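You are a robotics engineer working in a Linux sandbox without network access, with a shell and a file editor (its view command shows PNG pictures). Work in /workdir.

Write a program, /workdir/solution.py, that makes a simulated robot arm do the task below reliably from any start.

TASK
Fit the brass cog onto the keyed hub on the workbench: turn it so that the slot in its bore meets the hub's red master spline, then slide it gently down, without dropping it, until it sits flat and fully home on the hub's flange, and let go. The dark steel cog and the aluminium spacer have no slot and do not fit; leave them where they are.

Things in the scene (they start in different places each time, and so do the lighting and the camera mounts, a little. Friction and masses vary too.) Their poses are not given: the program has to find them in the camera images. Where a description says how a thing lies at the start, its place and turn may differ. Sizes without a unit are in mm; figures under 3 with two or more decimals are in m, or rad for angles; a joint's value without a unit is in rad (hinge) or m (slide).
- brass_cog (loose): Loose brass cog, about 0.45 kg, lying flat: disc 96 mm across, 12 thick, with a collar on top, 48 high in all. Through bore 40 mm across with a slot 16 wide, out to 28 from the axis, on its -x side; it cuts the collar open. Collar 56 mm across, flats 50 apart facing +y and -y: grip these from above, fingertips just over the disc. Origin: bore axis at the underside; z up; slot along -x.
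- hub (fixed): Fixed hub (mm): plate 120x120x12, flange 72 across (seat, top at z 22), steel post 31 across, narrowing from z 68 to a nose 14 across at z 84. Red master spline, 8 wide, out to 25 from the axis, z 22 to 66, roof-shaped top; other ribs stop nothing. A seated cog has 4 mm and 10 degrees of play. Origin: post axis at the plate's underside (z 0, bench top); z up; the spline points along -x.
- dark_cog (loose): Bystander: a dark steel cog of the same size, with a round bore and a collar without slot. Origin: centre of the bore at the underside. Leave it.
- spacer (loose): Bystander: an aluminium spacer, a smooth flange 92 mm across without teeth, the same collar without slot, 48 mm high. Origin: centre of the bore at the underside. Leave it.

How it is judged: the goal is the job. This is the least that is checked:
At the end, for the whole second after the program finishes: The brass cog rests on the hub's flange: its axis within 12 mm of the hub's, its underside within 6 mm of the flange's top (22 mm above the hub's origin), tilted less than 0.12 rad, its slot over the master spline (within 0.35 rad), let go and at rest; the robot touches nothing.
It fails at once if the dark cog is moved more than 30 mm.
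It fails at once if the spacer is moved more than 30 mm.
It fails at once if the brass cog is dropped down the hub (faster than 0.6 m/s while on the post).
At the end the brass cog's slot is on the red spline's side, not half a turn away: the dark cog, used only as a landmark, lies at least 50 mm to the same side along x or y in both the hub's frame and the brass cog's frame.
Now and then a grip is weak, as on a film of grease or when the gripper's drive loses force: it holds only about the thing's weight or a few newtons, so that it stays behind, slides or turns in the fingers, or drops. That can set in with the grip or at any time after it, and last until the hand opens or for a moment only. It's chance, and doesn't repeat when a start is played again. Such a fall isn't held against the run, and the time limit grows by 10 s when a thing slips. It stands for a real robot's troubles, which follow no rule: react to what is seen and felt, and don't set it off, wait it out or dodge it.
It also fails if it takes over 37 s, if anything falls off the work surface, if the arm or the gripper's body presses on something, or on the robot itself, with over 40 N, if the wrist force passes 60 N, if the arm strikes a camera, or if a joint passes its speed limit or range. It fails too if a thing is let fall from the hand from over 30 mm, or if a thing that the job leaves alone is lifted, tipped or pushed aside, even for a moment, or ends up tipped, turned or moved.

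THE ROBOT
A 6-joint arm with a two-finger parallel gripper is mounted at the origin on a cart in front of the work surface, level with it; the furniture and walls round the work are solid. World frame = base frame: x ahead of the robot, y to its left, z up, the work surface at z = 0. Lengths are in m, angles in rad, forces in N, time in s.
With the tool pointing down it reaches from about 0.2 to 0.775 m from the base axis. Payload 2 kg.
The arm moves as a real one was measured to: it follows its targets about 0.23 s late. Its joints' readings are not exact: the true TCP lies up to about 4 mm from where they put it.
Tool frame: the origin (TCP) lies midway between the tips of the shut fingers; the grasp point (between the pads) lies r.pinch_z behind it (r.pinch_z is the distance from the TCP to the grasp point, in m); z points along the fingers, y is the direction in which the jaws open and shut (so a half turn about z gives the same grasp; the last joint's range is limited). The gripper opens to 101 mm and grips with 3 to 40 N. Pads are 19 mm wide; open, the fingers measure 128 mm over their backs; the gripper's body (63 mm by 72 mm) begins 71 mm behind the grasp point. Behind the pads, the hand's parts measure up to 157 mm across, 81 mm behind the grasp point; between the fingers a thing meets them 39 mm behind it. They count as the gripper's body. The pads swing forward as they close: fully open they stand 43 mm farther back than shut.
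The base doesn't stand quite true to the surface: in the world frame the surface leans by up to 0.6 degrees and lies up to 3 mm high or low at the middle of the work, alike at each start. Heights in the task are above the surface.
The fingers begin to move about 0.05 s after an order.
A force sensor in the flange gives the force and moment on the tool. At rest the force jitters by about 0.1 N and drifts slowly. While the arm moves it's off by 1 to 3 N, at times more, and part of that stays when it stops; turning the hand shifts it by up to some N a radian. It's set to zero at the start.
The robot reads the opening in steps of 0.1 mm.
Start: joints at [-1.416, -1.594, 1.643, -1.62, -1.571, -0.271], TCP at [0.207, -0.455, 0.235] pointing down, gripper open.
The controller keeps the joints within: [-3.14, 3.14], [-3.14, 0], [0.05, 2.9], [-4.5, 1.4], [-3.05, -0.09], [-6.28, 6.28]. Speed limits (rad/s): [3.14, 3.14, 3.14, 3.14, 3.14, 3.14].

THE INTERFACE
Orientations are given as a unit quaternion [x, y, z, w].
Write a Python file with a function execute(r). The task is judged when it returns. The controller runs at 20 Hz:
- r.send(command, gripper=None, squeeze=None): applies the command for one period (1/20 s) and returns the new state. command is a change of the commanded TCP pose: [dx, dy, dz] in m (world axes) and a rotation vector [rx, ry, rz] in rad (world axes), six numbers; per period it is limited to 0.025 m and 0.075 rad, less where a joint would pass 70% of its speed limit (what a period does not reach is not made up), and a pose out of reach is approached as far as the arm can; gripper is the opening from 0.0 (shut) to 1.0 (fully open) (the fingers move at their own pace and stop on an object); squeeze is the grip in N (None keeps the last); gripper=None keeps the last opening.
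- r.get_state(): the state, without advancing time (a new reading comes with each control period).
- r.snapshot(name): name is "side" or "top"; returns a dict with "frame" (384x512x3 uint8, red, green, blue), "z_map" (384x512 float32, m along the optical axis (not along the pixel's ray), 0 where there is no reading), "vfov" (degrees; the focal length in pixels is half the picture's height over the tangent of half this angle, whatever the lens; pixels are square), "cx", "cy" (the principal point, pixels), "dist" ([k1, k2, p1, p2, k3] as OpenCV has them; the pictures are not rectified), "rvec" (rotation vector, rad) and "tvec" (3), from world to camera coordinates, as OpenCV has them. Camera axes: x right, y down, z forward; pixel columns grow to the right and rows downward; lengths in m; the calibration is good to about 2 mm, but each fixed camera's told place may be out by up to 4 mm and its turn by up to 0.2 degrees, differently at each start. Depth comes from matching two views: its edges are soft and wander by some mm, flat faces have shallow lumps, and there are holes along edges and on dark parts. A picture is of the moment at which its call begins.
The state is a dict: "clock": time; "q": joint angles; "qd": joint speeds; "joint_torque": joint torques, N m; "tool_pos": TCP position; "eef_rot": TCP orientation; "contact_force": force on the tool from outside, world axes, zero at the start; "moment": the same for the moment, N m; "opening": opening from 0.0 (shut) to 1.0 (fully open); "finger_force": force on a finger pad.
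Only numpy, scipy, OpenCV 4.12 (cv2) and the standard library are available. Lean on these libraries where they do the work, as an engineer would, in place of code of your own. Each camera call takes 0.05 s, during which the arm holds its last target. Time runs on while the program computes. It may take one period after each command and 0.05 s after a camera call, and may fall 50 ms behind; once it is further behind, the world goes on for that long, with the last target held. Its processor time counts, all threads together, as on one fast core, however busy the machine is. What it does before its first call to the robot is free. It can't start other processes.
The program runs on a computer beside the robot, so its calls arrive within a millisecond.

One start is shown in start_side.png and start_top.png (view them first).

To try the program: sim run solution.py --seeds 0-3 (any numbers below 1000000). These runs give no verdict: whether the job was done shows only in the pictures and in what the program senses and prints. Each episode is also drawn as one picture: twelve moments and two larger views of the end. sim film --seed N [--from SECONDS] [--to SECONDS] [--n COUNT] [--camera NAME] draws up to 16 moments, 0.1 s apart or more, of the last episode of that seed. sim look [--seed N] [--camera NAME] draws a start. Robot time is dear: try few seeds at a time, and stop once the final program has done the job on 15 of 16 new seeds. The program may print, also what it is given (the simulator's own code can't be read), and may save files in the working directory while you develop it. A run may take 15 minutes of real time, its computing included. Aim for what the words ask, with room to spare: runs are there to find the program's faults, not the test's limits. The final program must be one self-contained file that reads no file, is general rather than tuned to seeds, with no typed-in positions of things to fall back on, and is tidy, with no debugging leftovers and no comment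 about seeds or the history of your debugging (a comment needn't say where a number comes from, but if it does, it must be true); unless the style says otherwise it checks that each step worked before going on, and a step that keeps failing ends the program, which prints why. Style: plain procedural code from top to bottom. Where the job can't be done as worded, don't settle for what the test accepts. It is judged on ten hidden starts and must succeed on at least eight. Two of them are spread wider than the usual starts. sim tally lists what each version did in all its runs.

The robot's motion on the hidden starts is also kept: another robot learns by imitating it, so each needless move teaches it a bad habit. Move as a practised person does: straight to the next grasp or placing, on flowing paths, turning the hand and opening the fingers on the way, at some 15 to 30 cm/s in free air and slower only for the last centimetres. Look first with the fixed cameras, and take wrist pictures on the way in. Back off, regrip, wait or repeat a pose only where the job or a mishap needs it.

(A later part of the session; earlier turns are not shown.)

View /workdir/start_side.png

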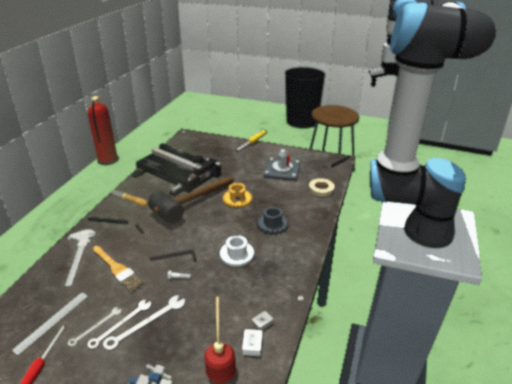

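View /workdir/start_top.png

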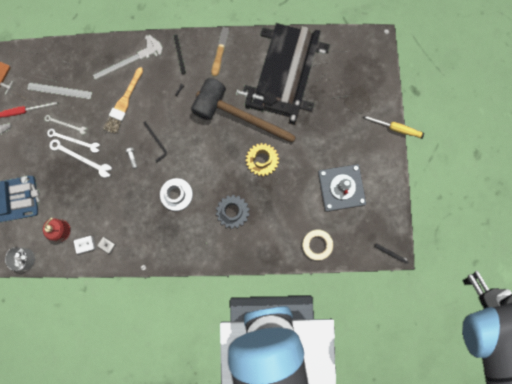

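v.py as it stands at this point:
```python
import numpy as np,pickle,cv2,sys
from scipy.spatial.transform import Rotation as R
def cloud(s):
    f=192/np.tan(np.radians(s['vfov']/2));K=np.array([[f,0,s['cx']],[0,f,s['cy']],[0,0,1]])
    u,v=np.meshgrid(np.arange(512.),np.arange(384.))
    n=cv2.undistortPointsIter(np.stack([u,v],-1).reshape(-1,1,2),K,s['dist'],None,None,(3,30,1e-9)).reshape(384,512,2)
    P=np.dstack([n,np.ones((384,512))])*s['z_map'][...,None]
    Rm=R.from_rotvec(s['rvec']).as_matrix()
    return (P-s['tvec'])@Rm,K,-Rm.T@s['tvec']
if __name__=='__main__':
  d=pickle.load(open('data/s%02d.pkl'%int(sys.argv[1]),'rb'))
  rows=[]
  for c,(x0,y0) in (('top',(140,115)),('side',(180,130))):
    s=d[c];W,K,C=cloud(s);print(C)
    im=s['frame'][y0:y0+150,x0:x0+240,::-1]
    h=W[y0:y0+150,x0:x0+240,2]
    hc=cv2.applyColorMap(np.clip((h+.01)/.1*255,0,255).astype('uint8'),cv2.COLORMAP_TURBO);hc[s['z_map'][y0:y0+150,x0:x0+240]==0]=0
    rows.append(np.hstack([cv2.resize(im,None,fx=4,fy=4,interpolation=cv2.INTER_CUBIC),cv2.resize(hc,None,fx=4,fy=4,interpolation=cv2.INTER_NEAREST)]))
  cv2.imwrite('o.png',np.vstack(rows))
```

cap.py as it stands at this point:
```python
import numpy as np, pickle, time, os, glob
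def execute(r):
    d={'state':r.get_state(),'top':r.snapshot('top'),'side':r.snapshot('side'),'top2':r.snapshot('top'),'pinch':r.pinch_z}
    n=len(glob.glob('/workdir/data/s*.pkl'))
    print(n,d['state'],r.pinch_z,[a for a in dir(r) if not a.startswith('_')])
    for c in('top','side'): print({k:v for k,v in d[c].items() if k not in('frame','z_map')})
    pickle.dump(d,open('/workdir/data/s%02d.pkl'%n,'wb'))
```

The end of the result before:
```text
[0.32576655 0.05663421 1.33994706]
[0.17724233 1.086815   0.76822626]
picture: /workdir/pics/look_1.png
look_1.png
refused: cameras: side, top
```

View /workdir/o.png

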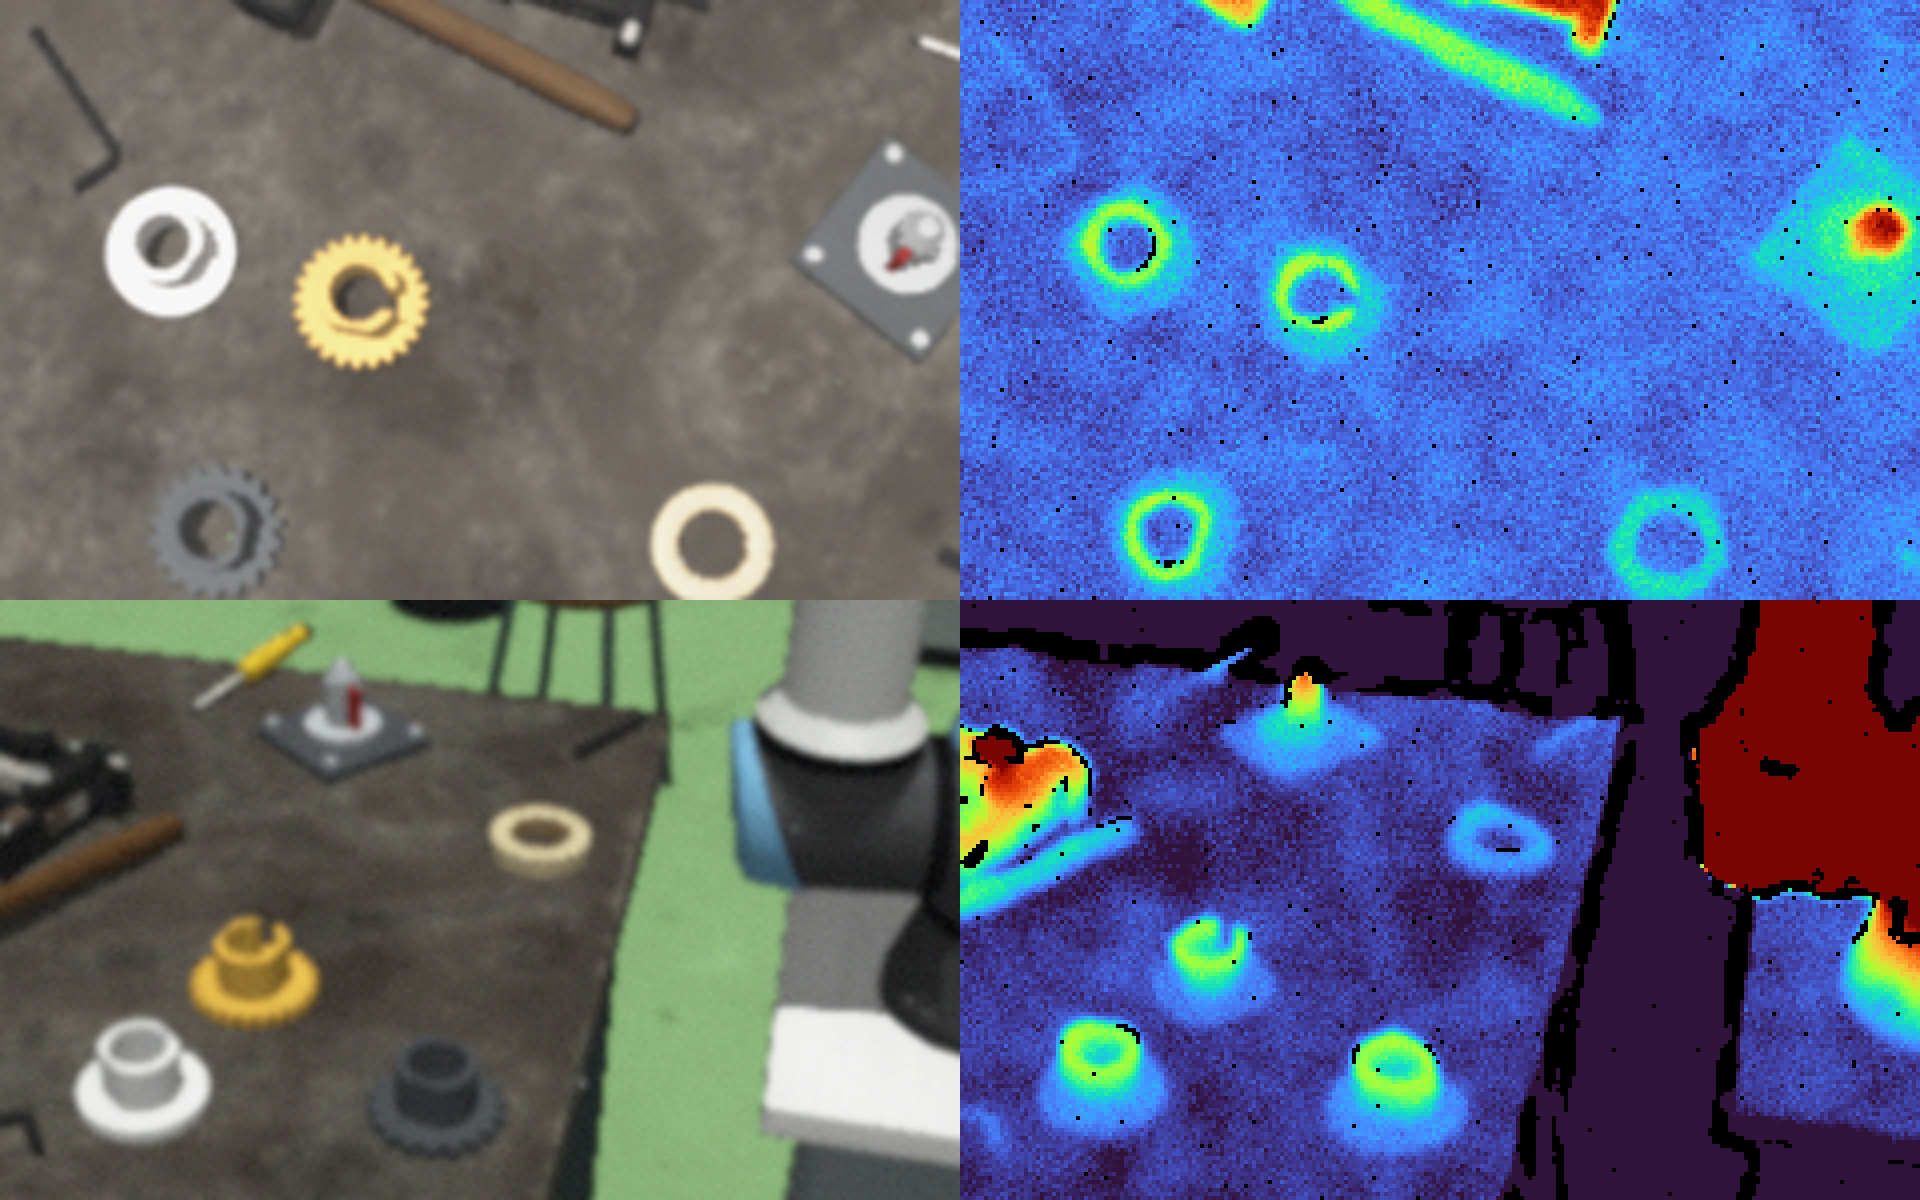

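```bash
cd /workdir; for s in 3 4 5 6 7 8 9 10 11 12 13 14; do sim look --seed $s --camera top; done; python3 -c "
import cv2,numpy as np
ims=[cv2.imread(f'pics/look_{i}.png') for i in range(2,14)]
print(ims[0].shape, cv2.imread('pics/look_1.png').shape)
cv2.imwrite('o.png',np.vstack([np.hstack(ims[i*4:i*4+4]) for i in range(3)]))"
```

View /workdir/o.png

```text
picture: /workdir/pics/look_3.png
picture: /workdir/pics/look_4.png
picture: /workdir/pics/look_5.png
picture: /workdir/pics/look_6.png
picture: /workdir/pics/look_7.png
picture: /workdir/pics/look_8.png
picture: /workdir/pics/look_9.png
picture: /workdir/pics/look_10.png
picture: /workdir/pics/look_11.png
picture: /workdir/pics/look_12.png
picture: /workdir/pics/look_13.png
picture: /workdir/pics/look_14.png
[ WARN:0@0.013] global loadsave.cpp:275 findDecoder imread_('pics/look_2.png'): can't open/read file: check file path/integrity
Traceback (most recent call last):
  File "<string>", line 4, in <module>
    print(ims[0].shape, cv2.imread('pics/look_1.png').shape)
          ^^^^^^^^^^^^
AttributeError: 'NoneType' object has no attribute 'shape'
```

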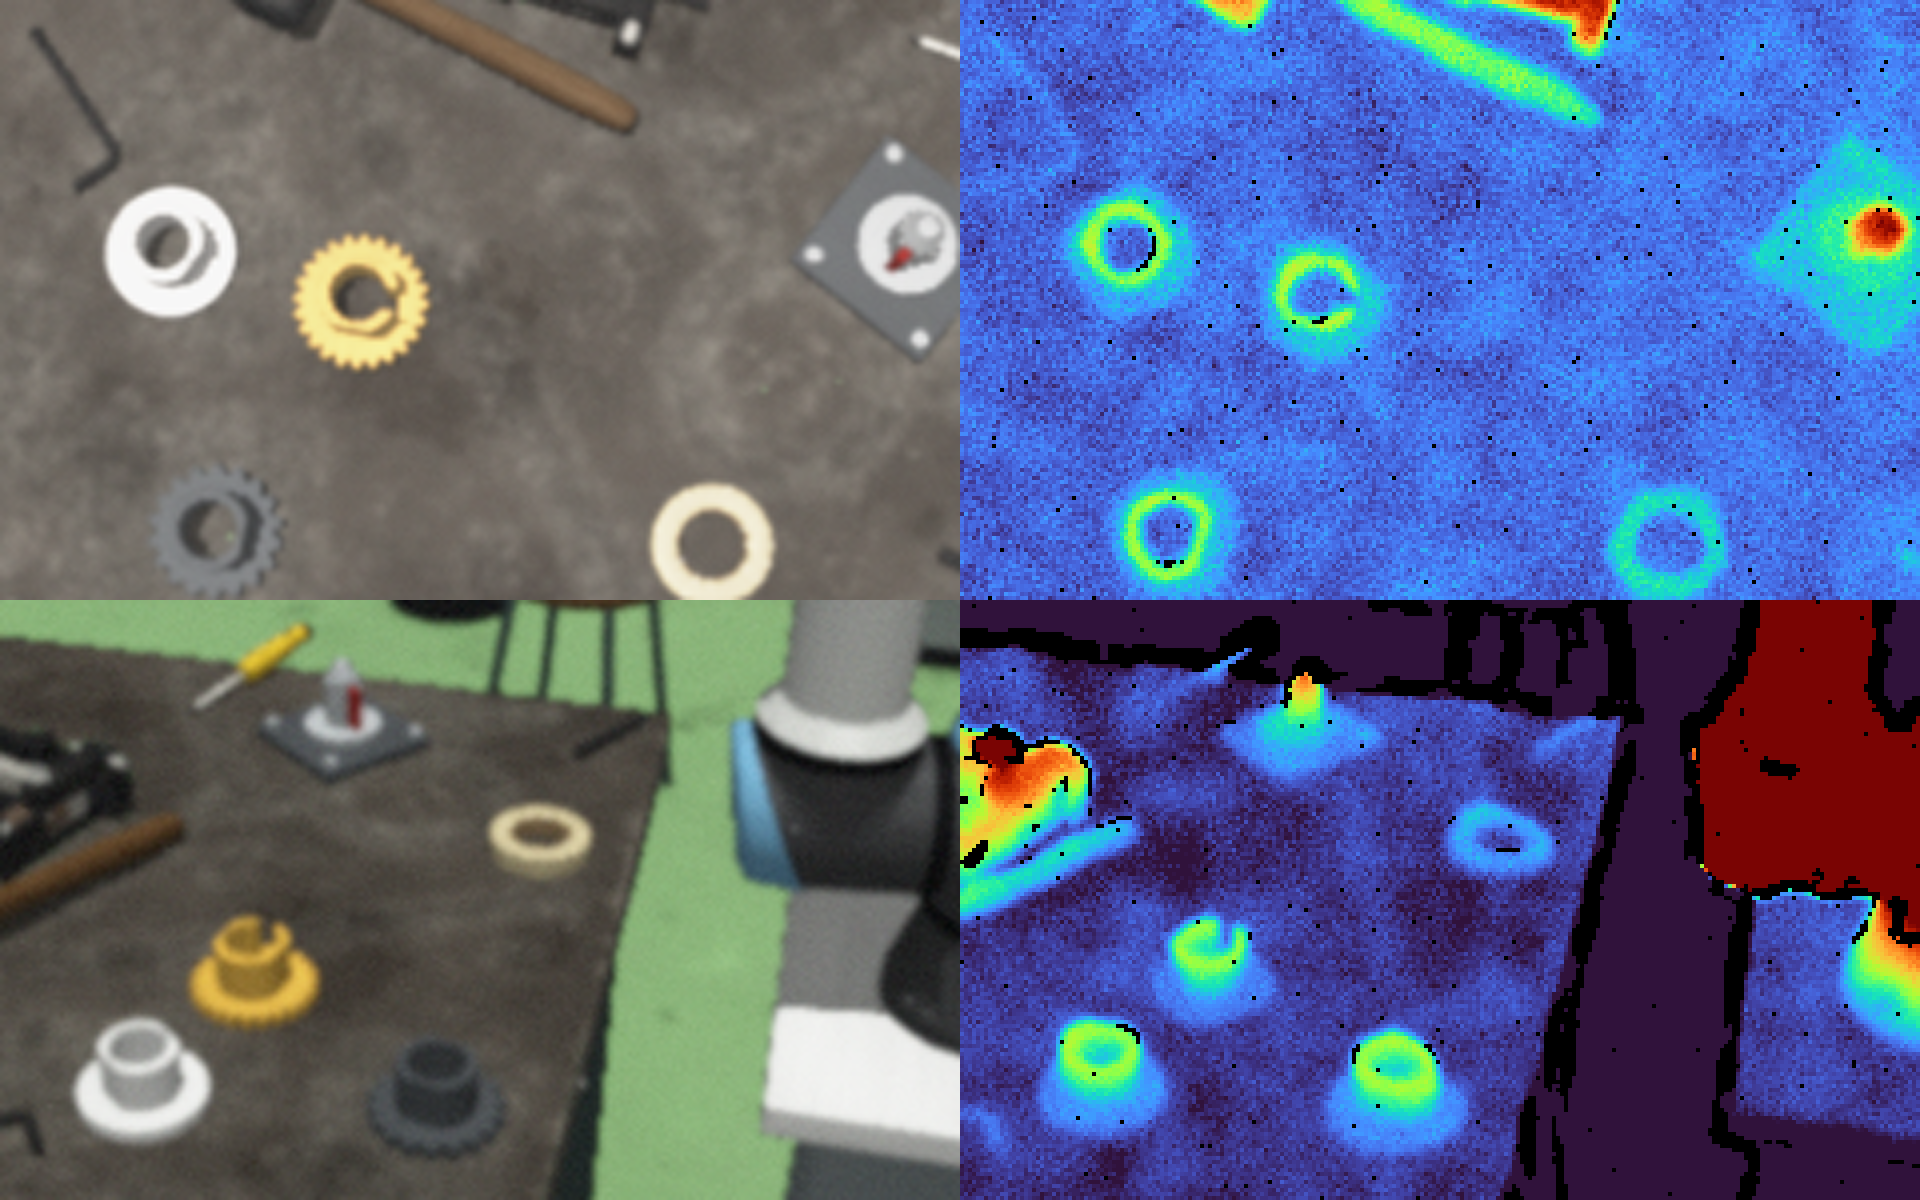

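```bash
cd /workdir; python3 -c "
import cv2,numpy as np
ims=[cv2.imread(f'pics/look_{i}.png') for i in range(3,15)]
print(ims[0].shape, cv2.imread('pics/look_1.png').shape)
cv2.imwrite('o.png',np.vstack([np.hstack(ims[i*4:i*4+4]) for i in range(3)]))"
```

View /workdir/o.png

```text
(384, 512, 3) (384, 512, 3)
```

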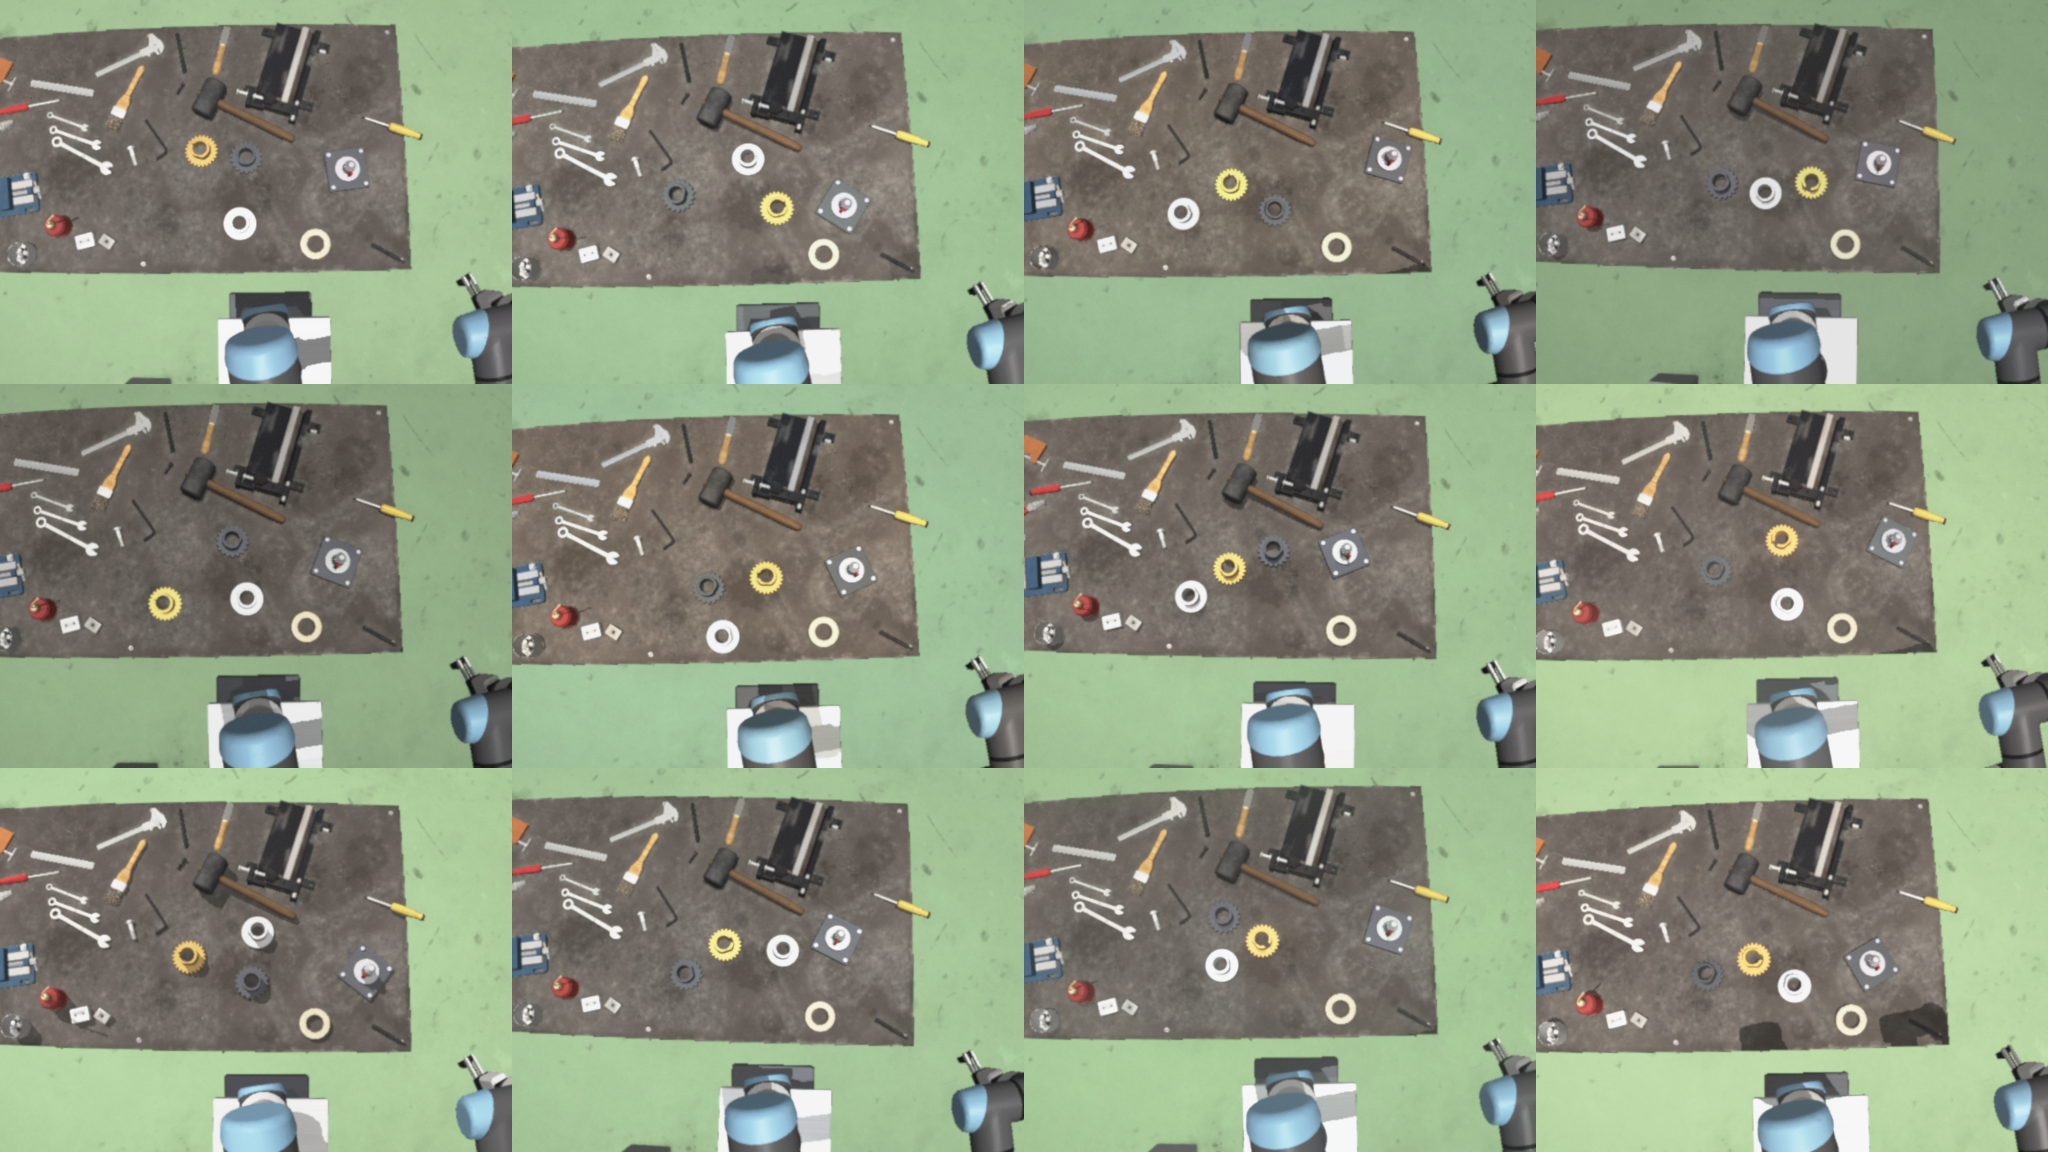

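```bash
cd /workdir; sed -i '/print/d' cap.py; sim run cap.py --seeds 2-11 | grep -c ran; cat > v2.py <<'E'
from v import *
import glob
def ortho(s,K,c,z,half=.07,n=280):
    g=(np.arange(n)-n/2+.5)*2*half/n
    X,Y=np.meshgrid(-g,-g,indexing='ij')
    P=np.stack([X+c[0],Y+c[1],0*X+z],-1).reshape(-1,3)
    uv=cv2.projectPoints(P,s['rvec'],s['tvec'],K,s['dist'])[0].reshape(n,n,2).astype('f4')
    return uv
rows=[]
for f in sorted(glob.glob('data/s*.pkl')):
    d=pickle.load(open(f,'rb'))
    out=[]
    for c in('top','side'):
        s=d[c];W,K,C=cloud(s)
        m=(s['z_map']>0)&(W[...,0]>.3)&(W[...,0]<.7)&(abs(W[...,1])<.35)&(abs(W[...,2])<.02)
        P=W[m]
        for i in range(4):
            A=np.c_[P[:,0]-.5,P[:,1],np.ones(len(P))];p=np.linalg.lstsq(A,P[:,2],rcond=None)[0];e=P[:,2]-A@p;P=P[abs(e)<2*e.std()]
        out+=[*np.round(p*1e3,1),round(e.std()*1e3,1)]
    s=d['top'];W,K,C=cloud(s)
    hsv=cv2.cvtColor(s['frame'],cv2.COLOR_RGB2HSV)
    m=(hsv[...,0]>15)&(hsv[...,0]<35)&(hsv[...,1]>80)&(hsv[...,2]>140)&(W[...,0]>.3)&(W[...,0]<.65)&(abs(W[...,1])<.33)&(W[...,2]>.025)
    c=np.median(W[m],0)
    m=(W[...,2]>.065)&(W[...,2]<.1)&(W[...,0]>.3)&(W[...,0]<.65)&(W[...,1]<-.1)&(W[...,1]>-.45)
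    h=np.median(W[m],0)
    print(f,np.array(out),c.round(3),h.round(3))
    r=[]
    for cc,z in((c,.048),(h,.012)):
        uv=ortho(s,K,cc,z,.06 if z>.02 else .09,240)
        r.append(cv2.remap(s['frame'][...,::-1],uv,None,cv2.INTER_CUBIC))
        hh=cv2.remap(W[...,2].astype('f4')*(s['z_map']>0),uv,None,cv2.INTER_NEAREST)
        r.append(cv2.applyColorMap(np.clip((hh+.01)/.1*255,0,255).astype('uint8'),cv2.COLORMAP_TURBO))
    rows.append(np.hstack(r))
cv2.imwrite('o.png',np.hstack([np.vstack(rows[:6]),np.vstack(rows[6:12])]))
d=pickle.load(open('data/s00.pkl','rb'))
a,b=d['top'],d['top2'];m=(a['z_map']>0)&(b['z_map']>0);e=(a['z_map']-b['z_map'])
print(e[130:260,140:380][m[130:260,140:380]].std(), cv2.blur(np.where(m,e,0),(7,7))[130:260,140:380].std(),(a['frame']*1.-b['frame']).std())
E
python3 v2.py
```

View /workdir/o.png

```text
10
data/s00.pkl [ 0.6 -5.1  3.5  2.8  0.6 -0.3 -4.5  2.4] [0.523 0.118 0.039] [ 0.577 -0.259  0.077]
data/s01.pkl [-1.2 -2.3  1.1  2.8 -0.9 -3.2  3.6  2.5] [0.425 0.17  0.036] [ 0.579 -0.131  0.078]
data/s02.pkl [ 4.2 -5.5  3.7  2.9  2.4  0.2 -1.7  2.3] [0.604 0.171 0.039] [ 0.586 -0.192  0.077]
data/s03.pkl [-1.8 -5.  -1.8  2.9  2.1 -2.5  3.   2.3] [0.529 0.167 0.032] [ 0.609 -0.28   0.075]
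data/s04.pkl [ 0.6 -5.6 -2.1  2.9  0.3  1.5 -3.4  2.5] [0.465 0.032 0.036] [ 0.488 -0.179  0.075]
data/s05.pkl [ 1.6 -6.9  1.7  2.9  2.5 -2.   5.3  2.1] [ 0.524 -0.004  0.042] [ 0.596 -0.214  0.076]
data/s06.pkl [-0.5 -5.6  3.5  2.9  0.8 -5.5  6.5  2.3] [0.5   0.051 0.037] [ 0.528 -0.207  0.077]
data/s07.pkl [ 0.3 -5.5  6.6  2.8  1.6  1.8 -3.7  2.5] [0.537 0.201 0.036] [ 0.588 -0.128  0.082]
data/s08.pkl [ 5.5 -3.9  2.8  2.8 -2.2 -3.9  1.6  2.2] [0.412 0.26  0.038] [ 0.544 -0.208  0.079]
data/s09.pkl [ 1.6 -2.7  3.1  2.9  1.5 -1.4  0.3  2.2] [0.612 0.042 0.039] [ 0.61  -0.279  0.075]
data/s10.pkl [-1.5 -7.2  2.9  2.8  4.2 -2.9  1.4  2.3] [0.525 0.222 0.038] [ 0.499 -0.267  0.076]
Traceback (most recent call last):
  File "/workdir/v2.py", line 34, in <module>
    cv2.imwrite('o.png',np.hstack([np.vstack(rows[:6]),np.vstack(rows[6:12])]))
                        ~~~~~~~~~^^^^^^^^^^^^^^^^^^^^^^^^^^^^^^^^^^^^^^^^^^^^^
ValueError: all the input array dimensions except for the concatenation axis must match exactly, but along dimension 0, the array at index 0 has size 1440 and the array at index 1 has size 1200
```

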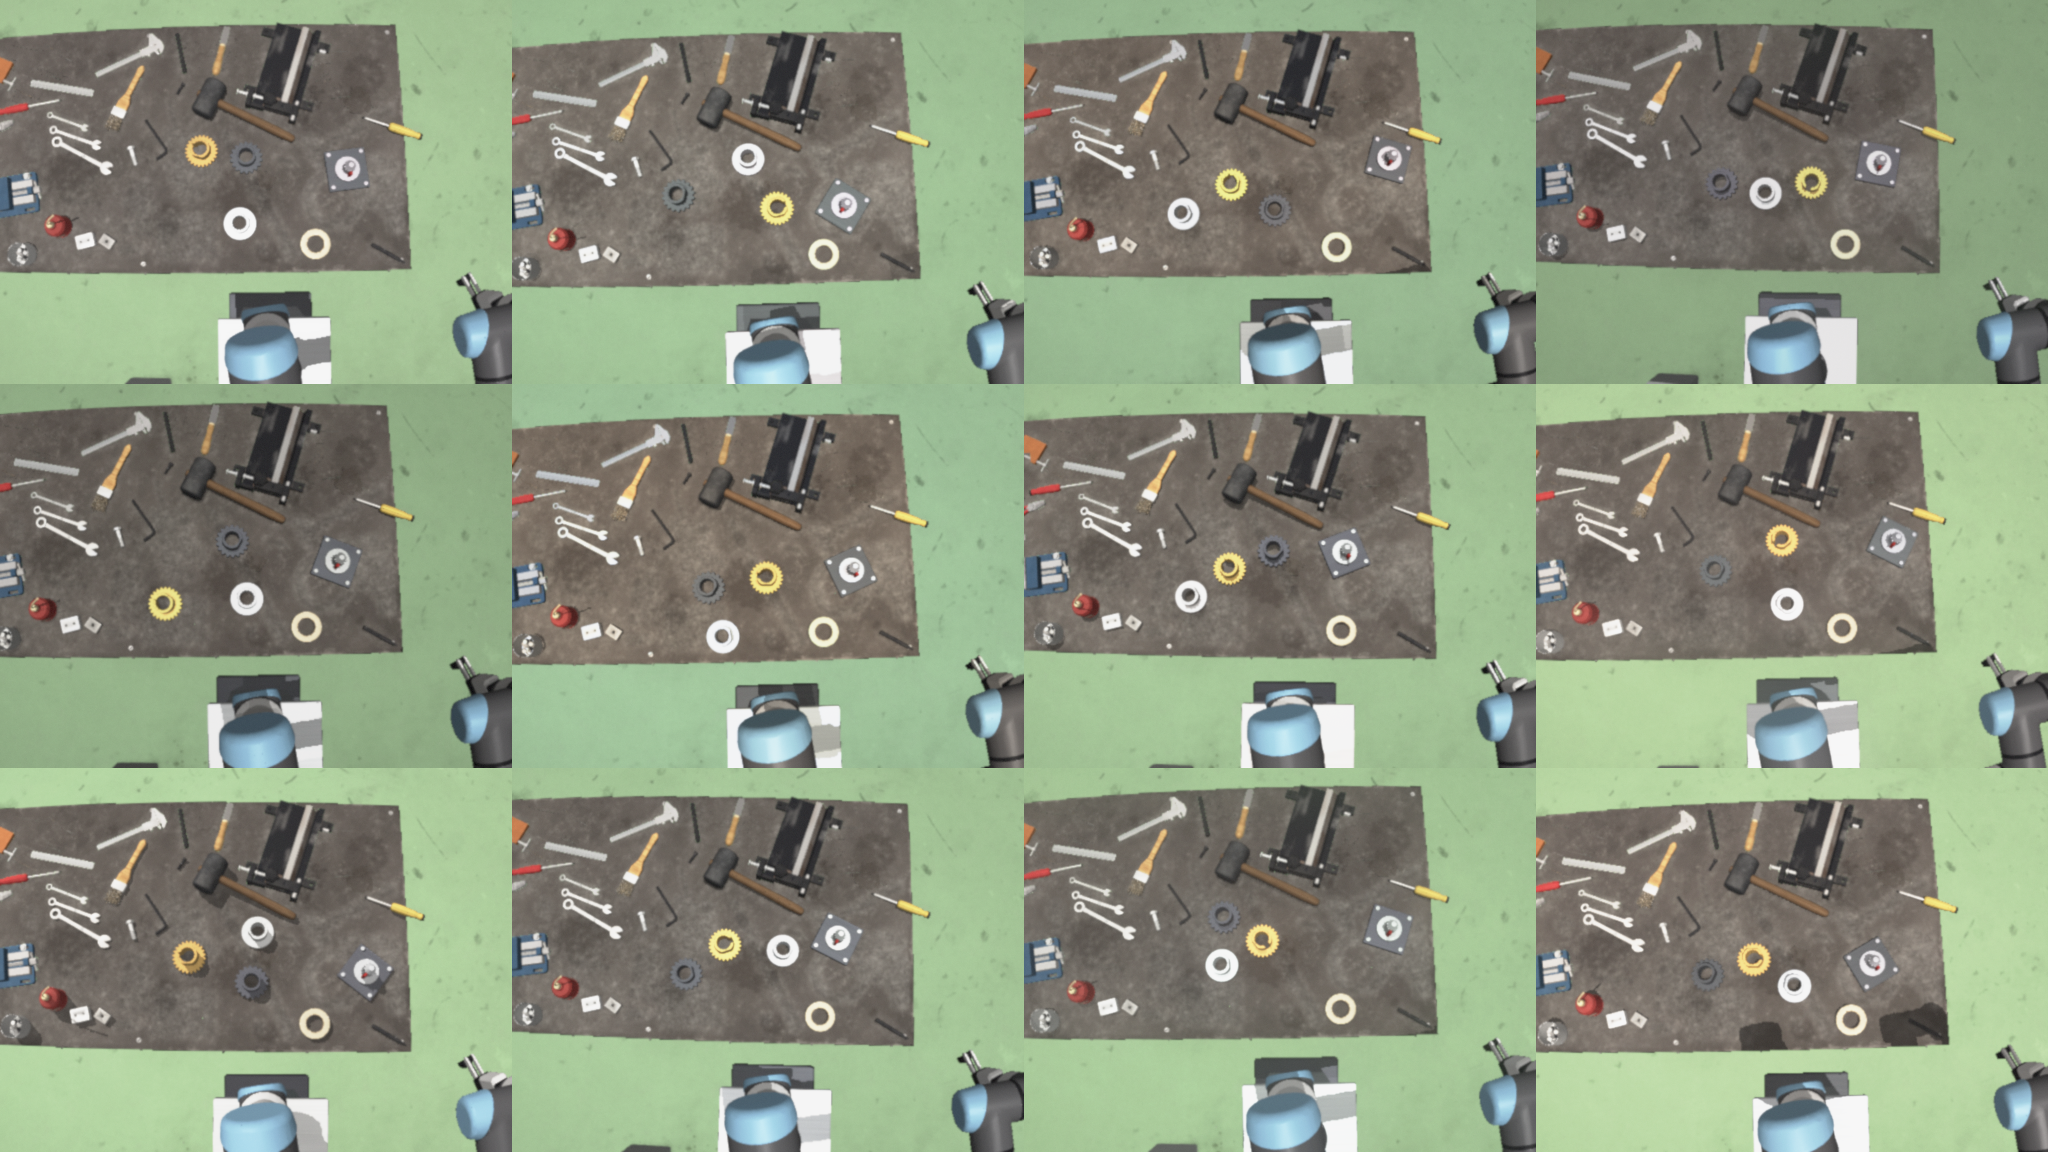

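```bash
cd /workdir; sed -i 's/^cv2.imwrite(.o.png.,np.hstack/rows.append(rows[0]*0);&/' v2.py; python3 v2.py | tail -1
```

View /workdir/o.png

```text
0.0044288663 0.001661149 1.2906919142847713
```

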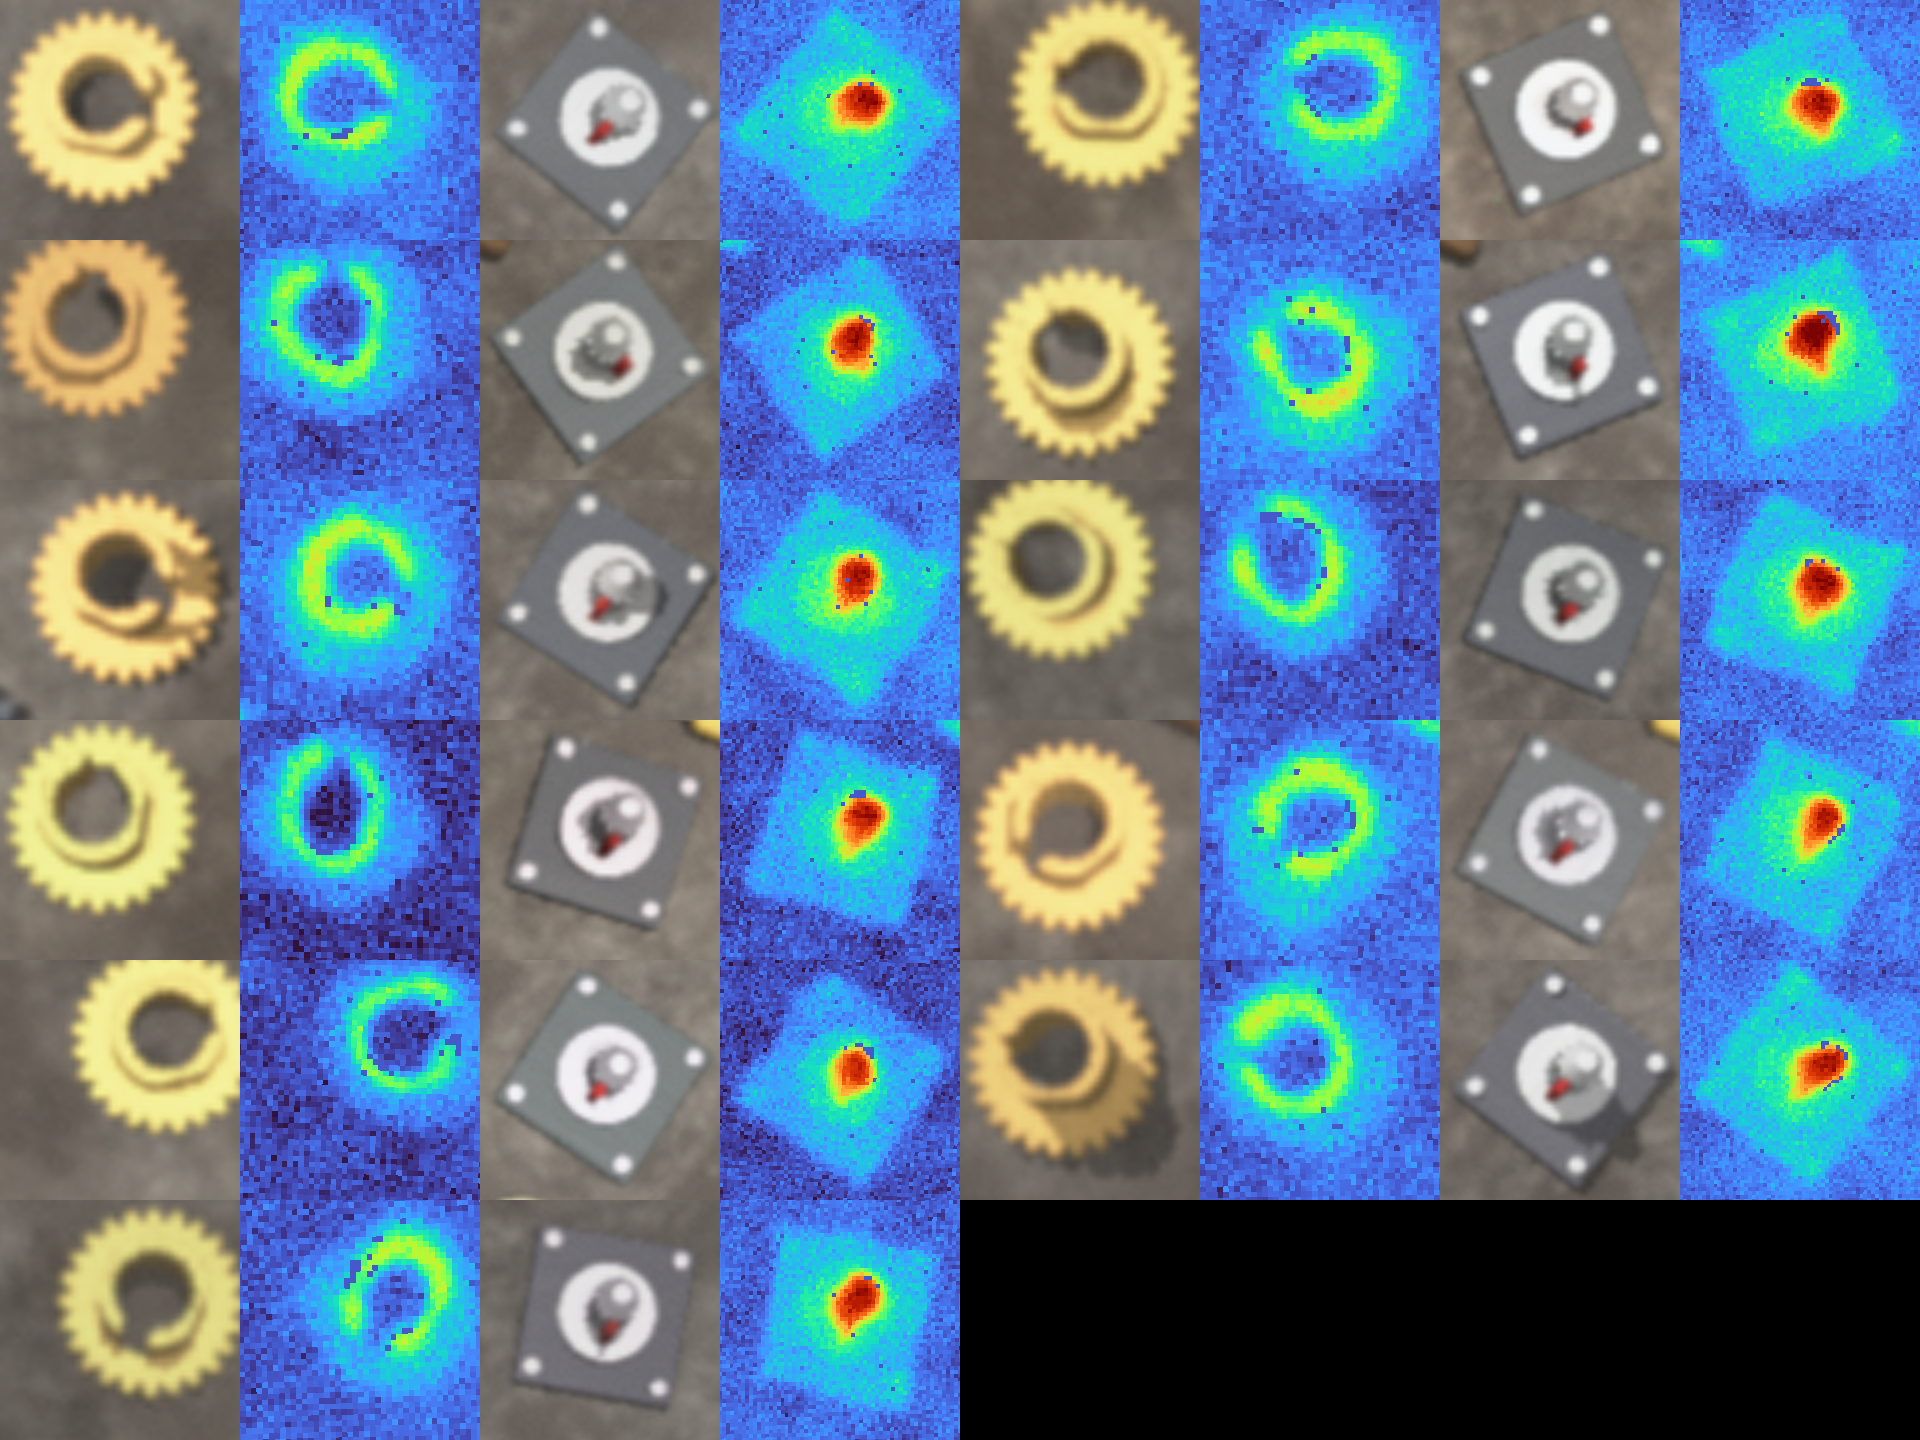

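```bash
cd /workdir; cat > p1.py <<'E'
from v import *
import glob,time
from scipy.optimize import least_squares
from scipy import ndimage
def proj(s,K,P): return cv2.projectPoints(np.asarray(P,float).reshape(-1,3),s['rvec'],s['tvec'],K,s['dist'])[0].reshape(-1,2)
def ring(r,z,n=48):
    a=np.arange(n)*2*np.pi/n;return np.c_[r*np.cos(a),r*np.sin(a),np.full(n,z)]
HULL=np.vstack([ring(.047,0),ring(.047,.012),ring(.027,.048)])
DIRS=ring(1,0,36)[:,:2]
def yel(s):
    f=s['frame'].astype('f4');return np.minimum(f[...,0],f[...,1])-f[...,2]
def outline(s,K,c):
    u=np.round(proj(s,K,c)[0]).astype(int);h=30
    y=cv2.resize(yel(s)[u[1]-h:u[1]+h,u[0]-h:u[0]+h],None,fx=4,fy=4,interpolation=cv2.INTER_CUBIC)
    t=np.median(y[y>50]);m=y>(t+10)/2
    l,n=ndimage.label(m);k=np.argmax(np.bincount(l[m]))
    vv,uu=np.nonzero(l==k);return (np.c_[uu,vv]+.5)/4-.5+u-h
def section(z):
    a=np.linspace(-1,1,41)*(np.pi-np.arcsin(8/20));inner=np.c_[20*np.cos(a),20*np.sin(a)][::-1]
    b=np.linspace(-1,1,41)*(np.pi-np.arcsin(8/28));outer=np.c_[28*np.cos(b),np.clip(28*np.sin(b),-25,25)]
    if z>.0121: p=[np.vstack([outer,inner])]
    else: p=[ring(45,0)[:,:2],np.vstack([inner,[[-28,-8],[-28,8]]])]
    return [np.c_[q/1e3,np.full(len(q),z)] for q in p]
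ZS=np.arange(0,.0481,.003);SEC=[section(z) for z in ZS]
def render(s,K,c,yaw,u0,h):
    im=np.zeros((8*h,8*h),'u1');Rm=R.from_euler('z',yaw).as_matrix()
    P=proj(s,K,c+np.vstack([[0,0,0],np.eye(3)*.01]));J=(P[1:]-P[0])/.01
    for i,sec in enumerate(SEC):
        cv2.fillPoly(im,[np.round(((q@Rm.T@J+P[0]-u0+.5)*4-.5)*16).astype('i4') for q in sec],i+1,shift=4)
    return im
def down(a,sg): return cv2.GaussianBlur(cv2.resize(a.astype('f4'),None,fx=.25,fy=.25,interpolation=cv2.INTER_AREA),(0,0),sg)
def yawcost(s,K,W,c,yaws):
    h=22;u0=np.round(proj(s,K,c+[0,0,.02])[0]).astype(int)-h
    sl=np.s_[u0[1]:u0[1]+2*h,u0[0]:u0[0]+2*h];rgb=s['frame'][sl].astype(float);H=W[sl][...,2];ok=s['z_map'][sl]>0
    m=np.zeros((2*h,2*h),'u1');cv2.fillConvexPoly(m,cv2.convexHull(np.round(proj(s,K,c+np.vstack([ring(.033,.012),ring(.033,.048)]))-u0).astype('i4')),1);m=m>0
    out=[]
    for y in yaws:
        im=render(s,K,c,y,u0,h)
        top=down((im==5)|(im==17),.7);bg=down(im==0,.7);hh=down(np.maximum(im*1.-1,0)*.003,1.3)
        A=np.c_[top[m],bg[m],np.ones(m.sum())];e1=np.linalg.lstsq(A,rgb[m],rcond=None)[1].sum()
        A=np.c_[hh[m&ok],np.ones((m&ok).sum())];e2=np.linalg.lstsq(A,H[m&ok],rcond=None)[1].sum()
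        out.append((e1,e2))
    return np.log(np.array(out))
if __name__=='__main__':
  import matplotlib;matplotlib.use('Agg');import matplotlib.pyplot as plt
  fig,ax=plt.subplots(4,3,figsize=(18,12));ax=ax.ravel()
  for i,f in enumerate(sorted(glob.glob('data/s*.pkl'))):
    d=pickle.load(open(f,'rb'));s=d['top'];W,K,C=cloud(s)
    m=(yel(s)>55)&(W[...,0]>.3)&(W[...,0]<.67)&(abs(W[...,1])<.31)&(W[...,2]>.005);c=np.median(W[m],0);c[2]=0
    txt=''
    for cam in('top','side'):
        s=d[cam];W,K,C=cloud(s);sup=(outline(s,K,c)@DIRS.T).max(0)
        o=least_squares(lambda p:(proj(s,K,HULL+[p[0],p[1],0])@DIRS.T).max(0)+p[2]-sup,[*c[:2],0],loss='soft_l1',f_scale=.3,x_scale=[.003,.003,1])
        cc=np.r_[o.x[:2],0];txt+=f' {cam} {(o.x*[1e3,1e3,1]).round(1)} {o.fun.std():.2f}'
        yaws=np.radians(np.arange(0,360,3));e=yawcost(s,K,W,cc,yaws);ax[i].plot(np.degrees(yaws),e-e.min(0),label=[cam+'rgb',cam+'z'])
        txt+=f' yaw {e.argmin(0)*3}'
        if cam=='top':
            uv=proj(s,K,cc+ring(.045,.009,360));v=ndimage.map_coordinates(yel(s),uv.T[::-1],order=3);F=np.fft.rfft(v);n=15+np.argmax(abs(F[15:40]));txt+=f' teeth {n} ph {np.degrees(-np.angle(F[n]))/n%(360/n):.1f} mod {(e.argmin(0)*3+np.degrees(np.angle(F[n]))/n+180/n)%(360/n)-180/n}'
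    print(i,txt)
  ax[0].legend();plt.tight_layout();plt.savefig('o.png',dpi=90)
E
python3 p1.py
```

```text
Traceback (most recent call last):
  File "/workdir/p1.py", line 45, in <module>
    import matplotlib;matplotlib.use('Agg');import matplotlib.pyplot as plt
    ^^^^^^^^^^^^^^^^^
ModuleNotFoundError: No module named 'matplotlib'
```

```bash
cd /workdir; cat > pl.py <<'E'
import cv2,numpy as np
COL=[(200,60,0),(0,130,255),(0,160,0),(0,0,220),(160,0,160),(90,90,90)]
def plot(x,Y,title='',w=600,h=280):
    im=np.full((h,w,3),255,'u1');Y=np.asarray(Y,float).reshape(len(x),-1);lo,hi=np.nanmin(Y),np.nanmax(Y)+1e-9;x=np.asarray(x,float)
    fx=lambda v:40+(v-x.min())/(np.ptp(x))*(w-50);fy=lambda v:h-20-(v-lo)/(hi-lo)*(h-40)
    for v in np.linspace(lo,hi,5): cv2.line(im,(40,int(fy(v))),(w,int(fy(v))),(225,)*3);cv2.putText(im,'%.3g'%v,(0,int(fy(v))),0,.38,(0,0,0))
    for v in np.linspace(x.min(),x.max(),9): cv2.line(im,(int(fx(v)),20),(int(fx(v)),h-20),(225,)*3);cv2.putText(im,'%.3g'%v,(int(fx(v))-12,h-5),0,.38,(0,0,0))
    for k in range(Y.shape[1]): cv2.polylines(im,[np.c_[fx(x),fy(Y[:,k])].astype('i4')],False,COL[k%6],1,cv2.LINE_AA)
    cv2.putText(im,title,(50,14),0,.45,(0,0,0));return im
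def grid(ims,c,f='o.png'):
    ims=list(ims)+[ims[0]*0+255]*(-len(ims)%c);cv2.imwrite(f,np.vstack([np.hstack(ims[i:i+c]) for i in range(0,len(ims),c)]))
E
python3 - <<'E'
s=open('/workdir/p1.py').read()
s=s.replace("  import matplotlib;matplotlib.use('Agg');import matplotlib.pyplot as plt\n  fig,ax=plt.subplots(4,3,figsize=(18,12));ax=ax.ravel()","  import pl;ims=[]")
s=s.replace("txt=''","txt='';E=[]").replace("ax[i].plot(np.degrees(yaws),e-e.min(0),label=[cam+'rgb',cam+'z'])","E.append(e-e.min(0))").replace("    print(i,txt)","    print(i,txt);ims.append(pl.plot(np.degrees(yaws),np.hstack(E),'blue top rgb, orange top z, green side rgb, red side z'))")
s=s.replace("ax[0].legend();plt.tight_layout();plt.savefig('o.png',dpi=90)","pl.grid(ims,3)")
open('/workdir/p1.py','w').write(s)
E
python3 p1.py
```

View /workdir/o.png

```text
0  top [5.354e+02 1.288e+02 2.000e-01] 0.12 yaw [81 84] teeth 24 ph 11.9 mod [-5.90691439 -2.90691439] side [ 5.292e+02  1.324e+02 -1.000e-01] 0.28 yaw [78 81]
1  top [446.8 187.2   0. ] 0.11 yaw [171 177] teeth 24 ph 14.0 mod [ 7.02927462 -1.97072538] side [4.500e+02 1.746e+02 1.000e-01] 0.27 yaw [171 171]
2  top [6.188e+02 1.724e+02 1.000e-01] 0.19 yaw [69 66] teeth 24 ph 14.3 mod [-5.26724148  6.73275852] side [ 6.186e+02  1.761e+02 -1.000e-01] 0.27 yaw [66 66]
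3  top [5.471e+02 1.810e+02 2.000e-01] 0.15 yaw [174 174] teeth 24 ph 13.6 mod [-4.63289467 -4.63289467] side [ 5.498e+02  1.735e+02 -1.000e-01] 0.37 yaw [285  84]
4  top [4.897e+02 7.900e+00 3.000e-01] 0.11 yaw [108 105] teeth 24 ph 8.1 mod [-5.09833527  6.90166473] side [ 4.964e+02  2.500e+00 -2.000e-01] 0.31 yaw [108 105]
5  top [538.9 -22.    0. ] 0.12 yaw [336 336] teeth 24 ph 13.9 mod [7.13223616 7.13223616] side [539.8 -27.8   0. ] 0.30 yaw [333  60]
6  top [5.201e+02 3.760e+01 2.000e-01] 0.15 yaw [267 267] teeth 24 ph 5.9 mod [6.09422557 6.09422557] side [5.228e+02 1.950e+01 2.000e-01] 0.22 yaw [267 264]
7  top [5.431e+02 2.058e+02 1.000e-01] 0.17 yaw [219 228] teeth 24 ph 6.1 mod [ 2.85512988 -3.14487012] side [ 5.383e+02  2.088e+02 -3.000e-01] 0.27 yaw [222  60]
8  top [4.328e+02 2.763e+02 1.000e-01] 0.13 yaw [240 228] teeth 24 ph 14.6 mod [0.4239198 3.4239198] side [433.6 270.4   0. ] 0.32 yaw [240 231]
9  top [6.229e+02 4.720e+01 1.000e-01] 0.11 yaw [309 312] teeth 24 ph 1.5 mod [-7.49784772 -4.49784772] side [6.242e+02 4.630e+01 2.000e-01] 0.23 yaw [315 309]
10  top [ 5.414e+02  2.374e+02 -1.000e-01] 0.29 yaw [219 276] teeth 24 ph 9.9 mod [-0.88388856 -3.88388856] side [555.7 232.8   0. ] 0.27 yaw [273 270]
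```

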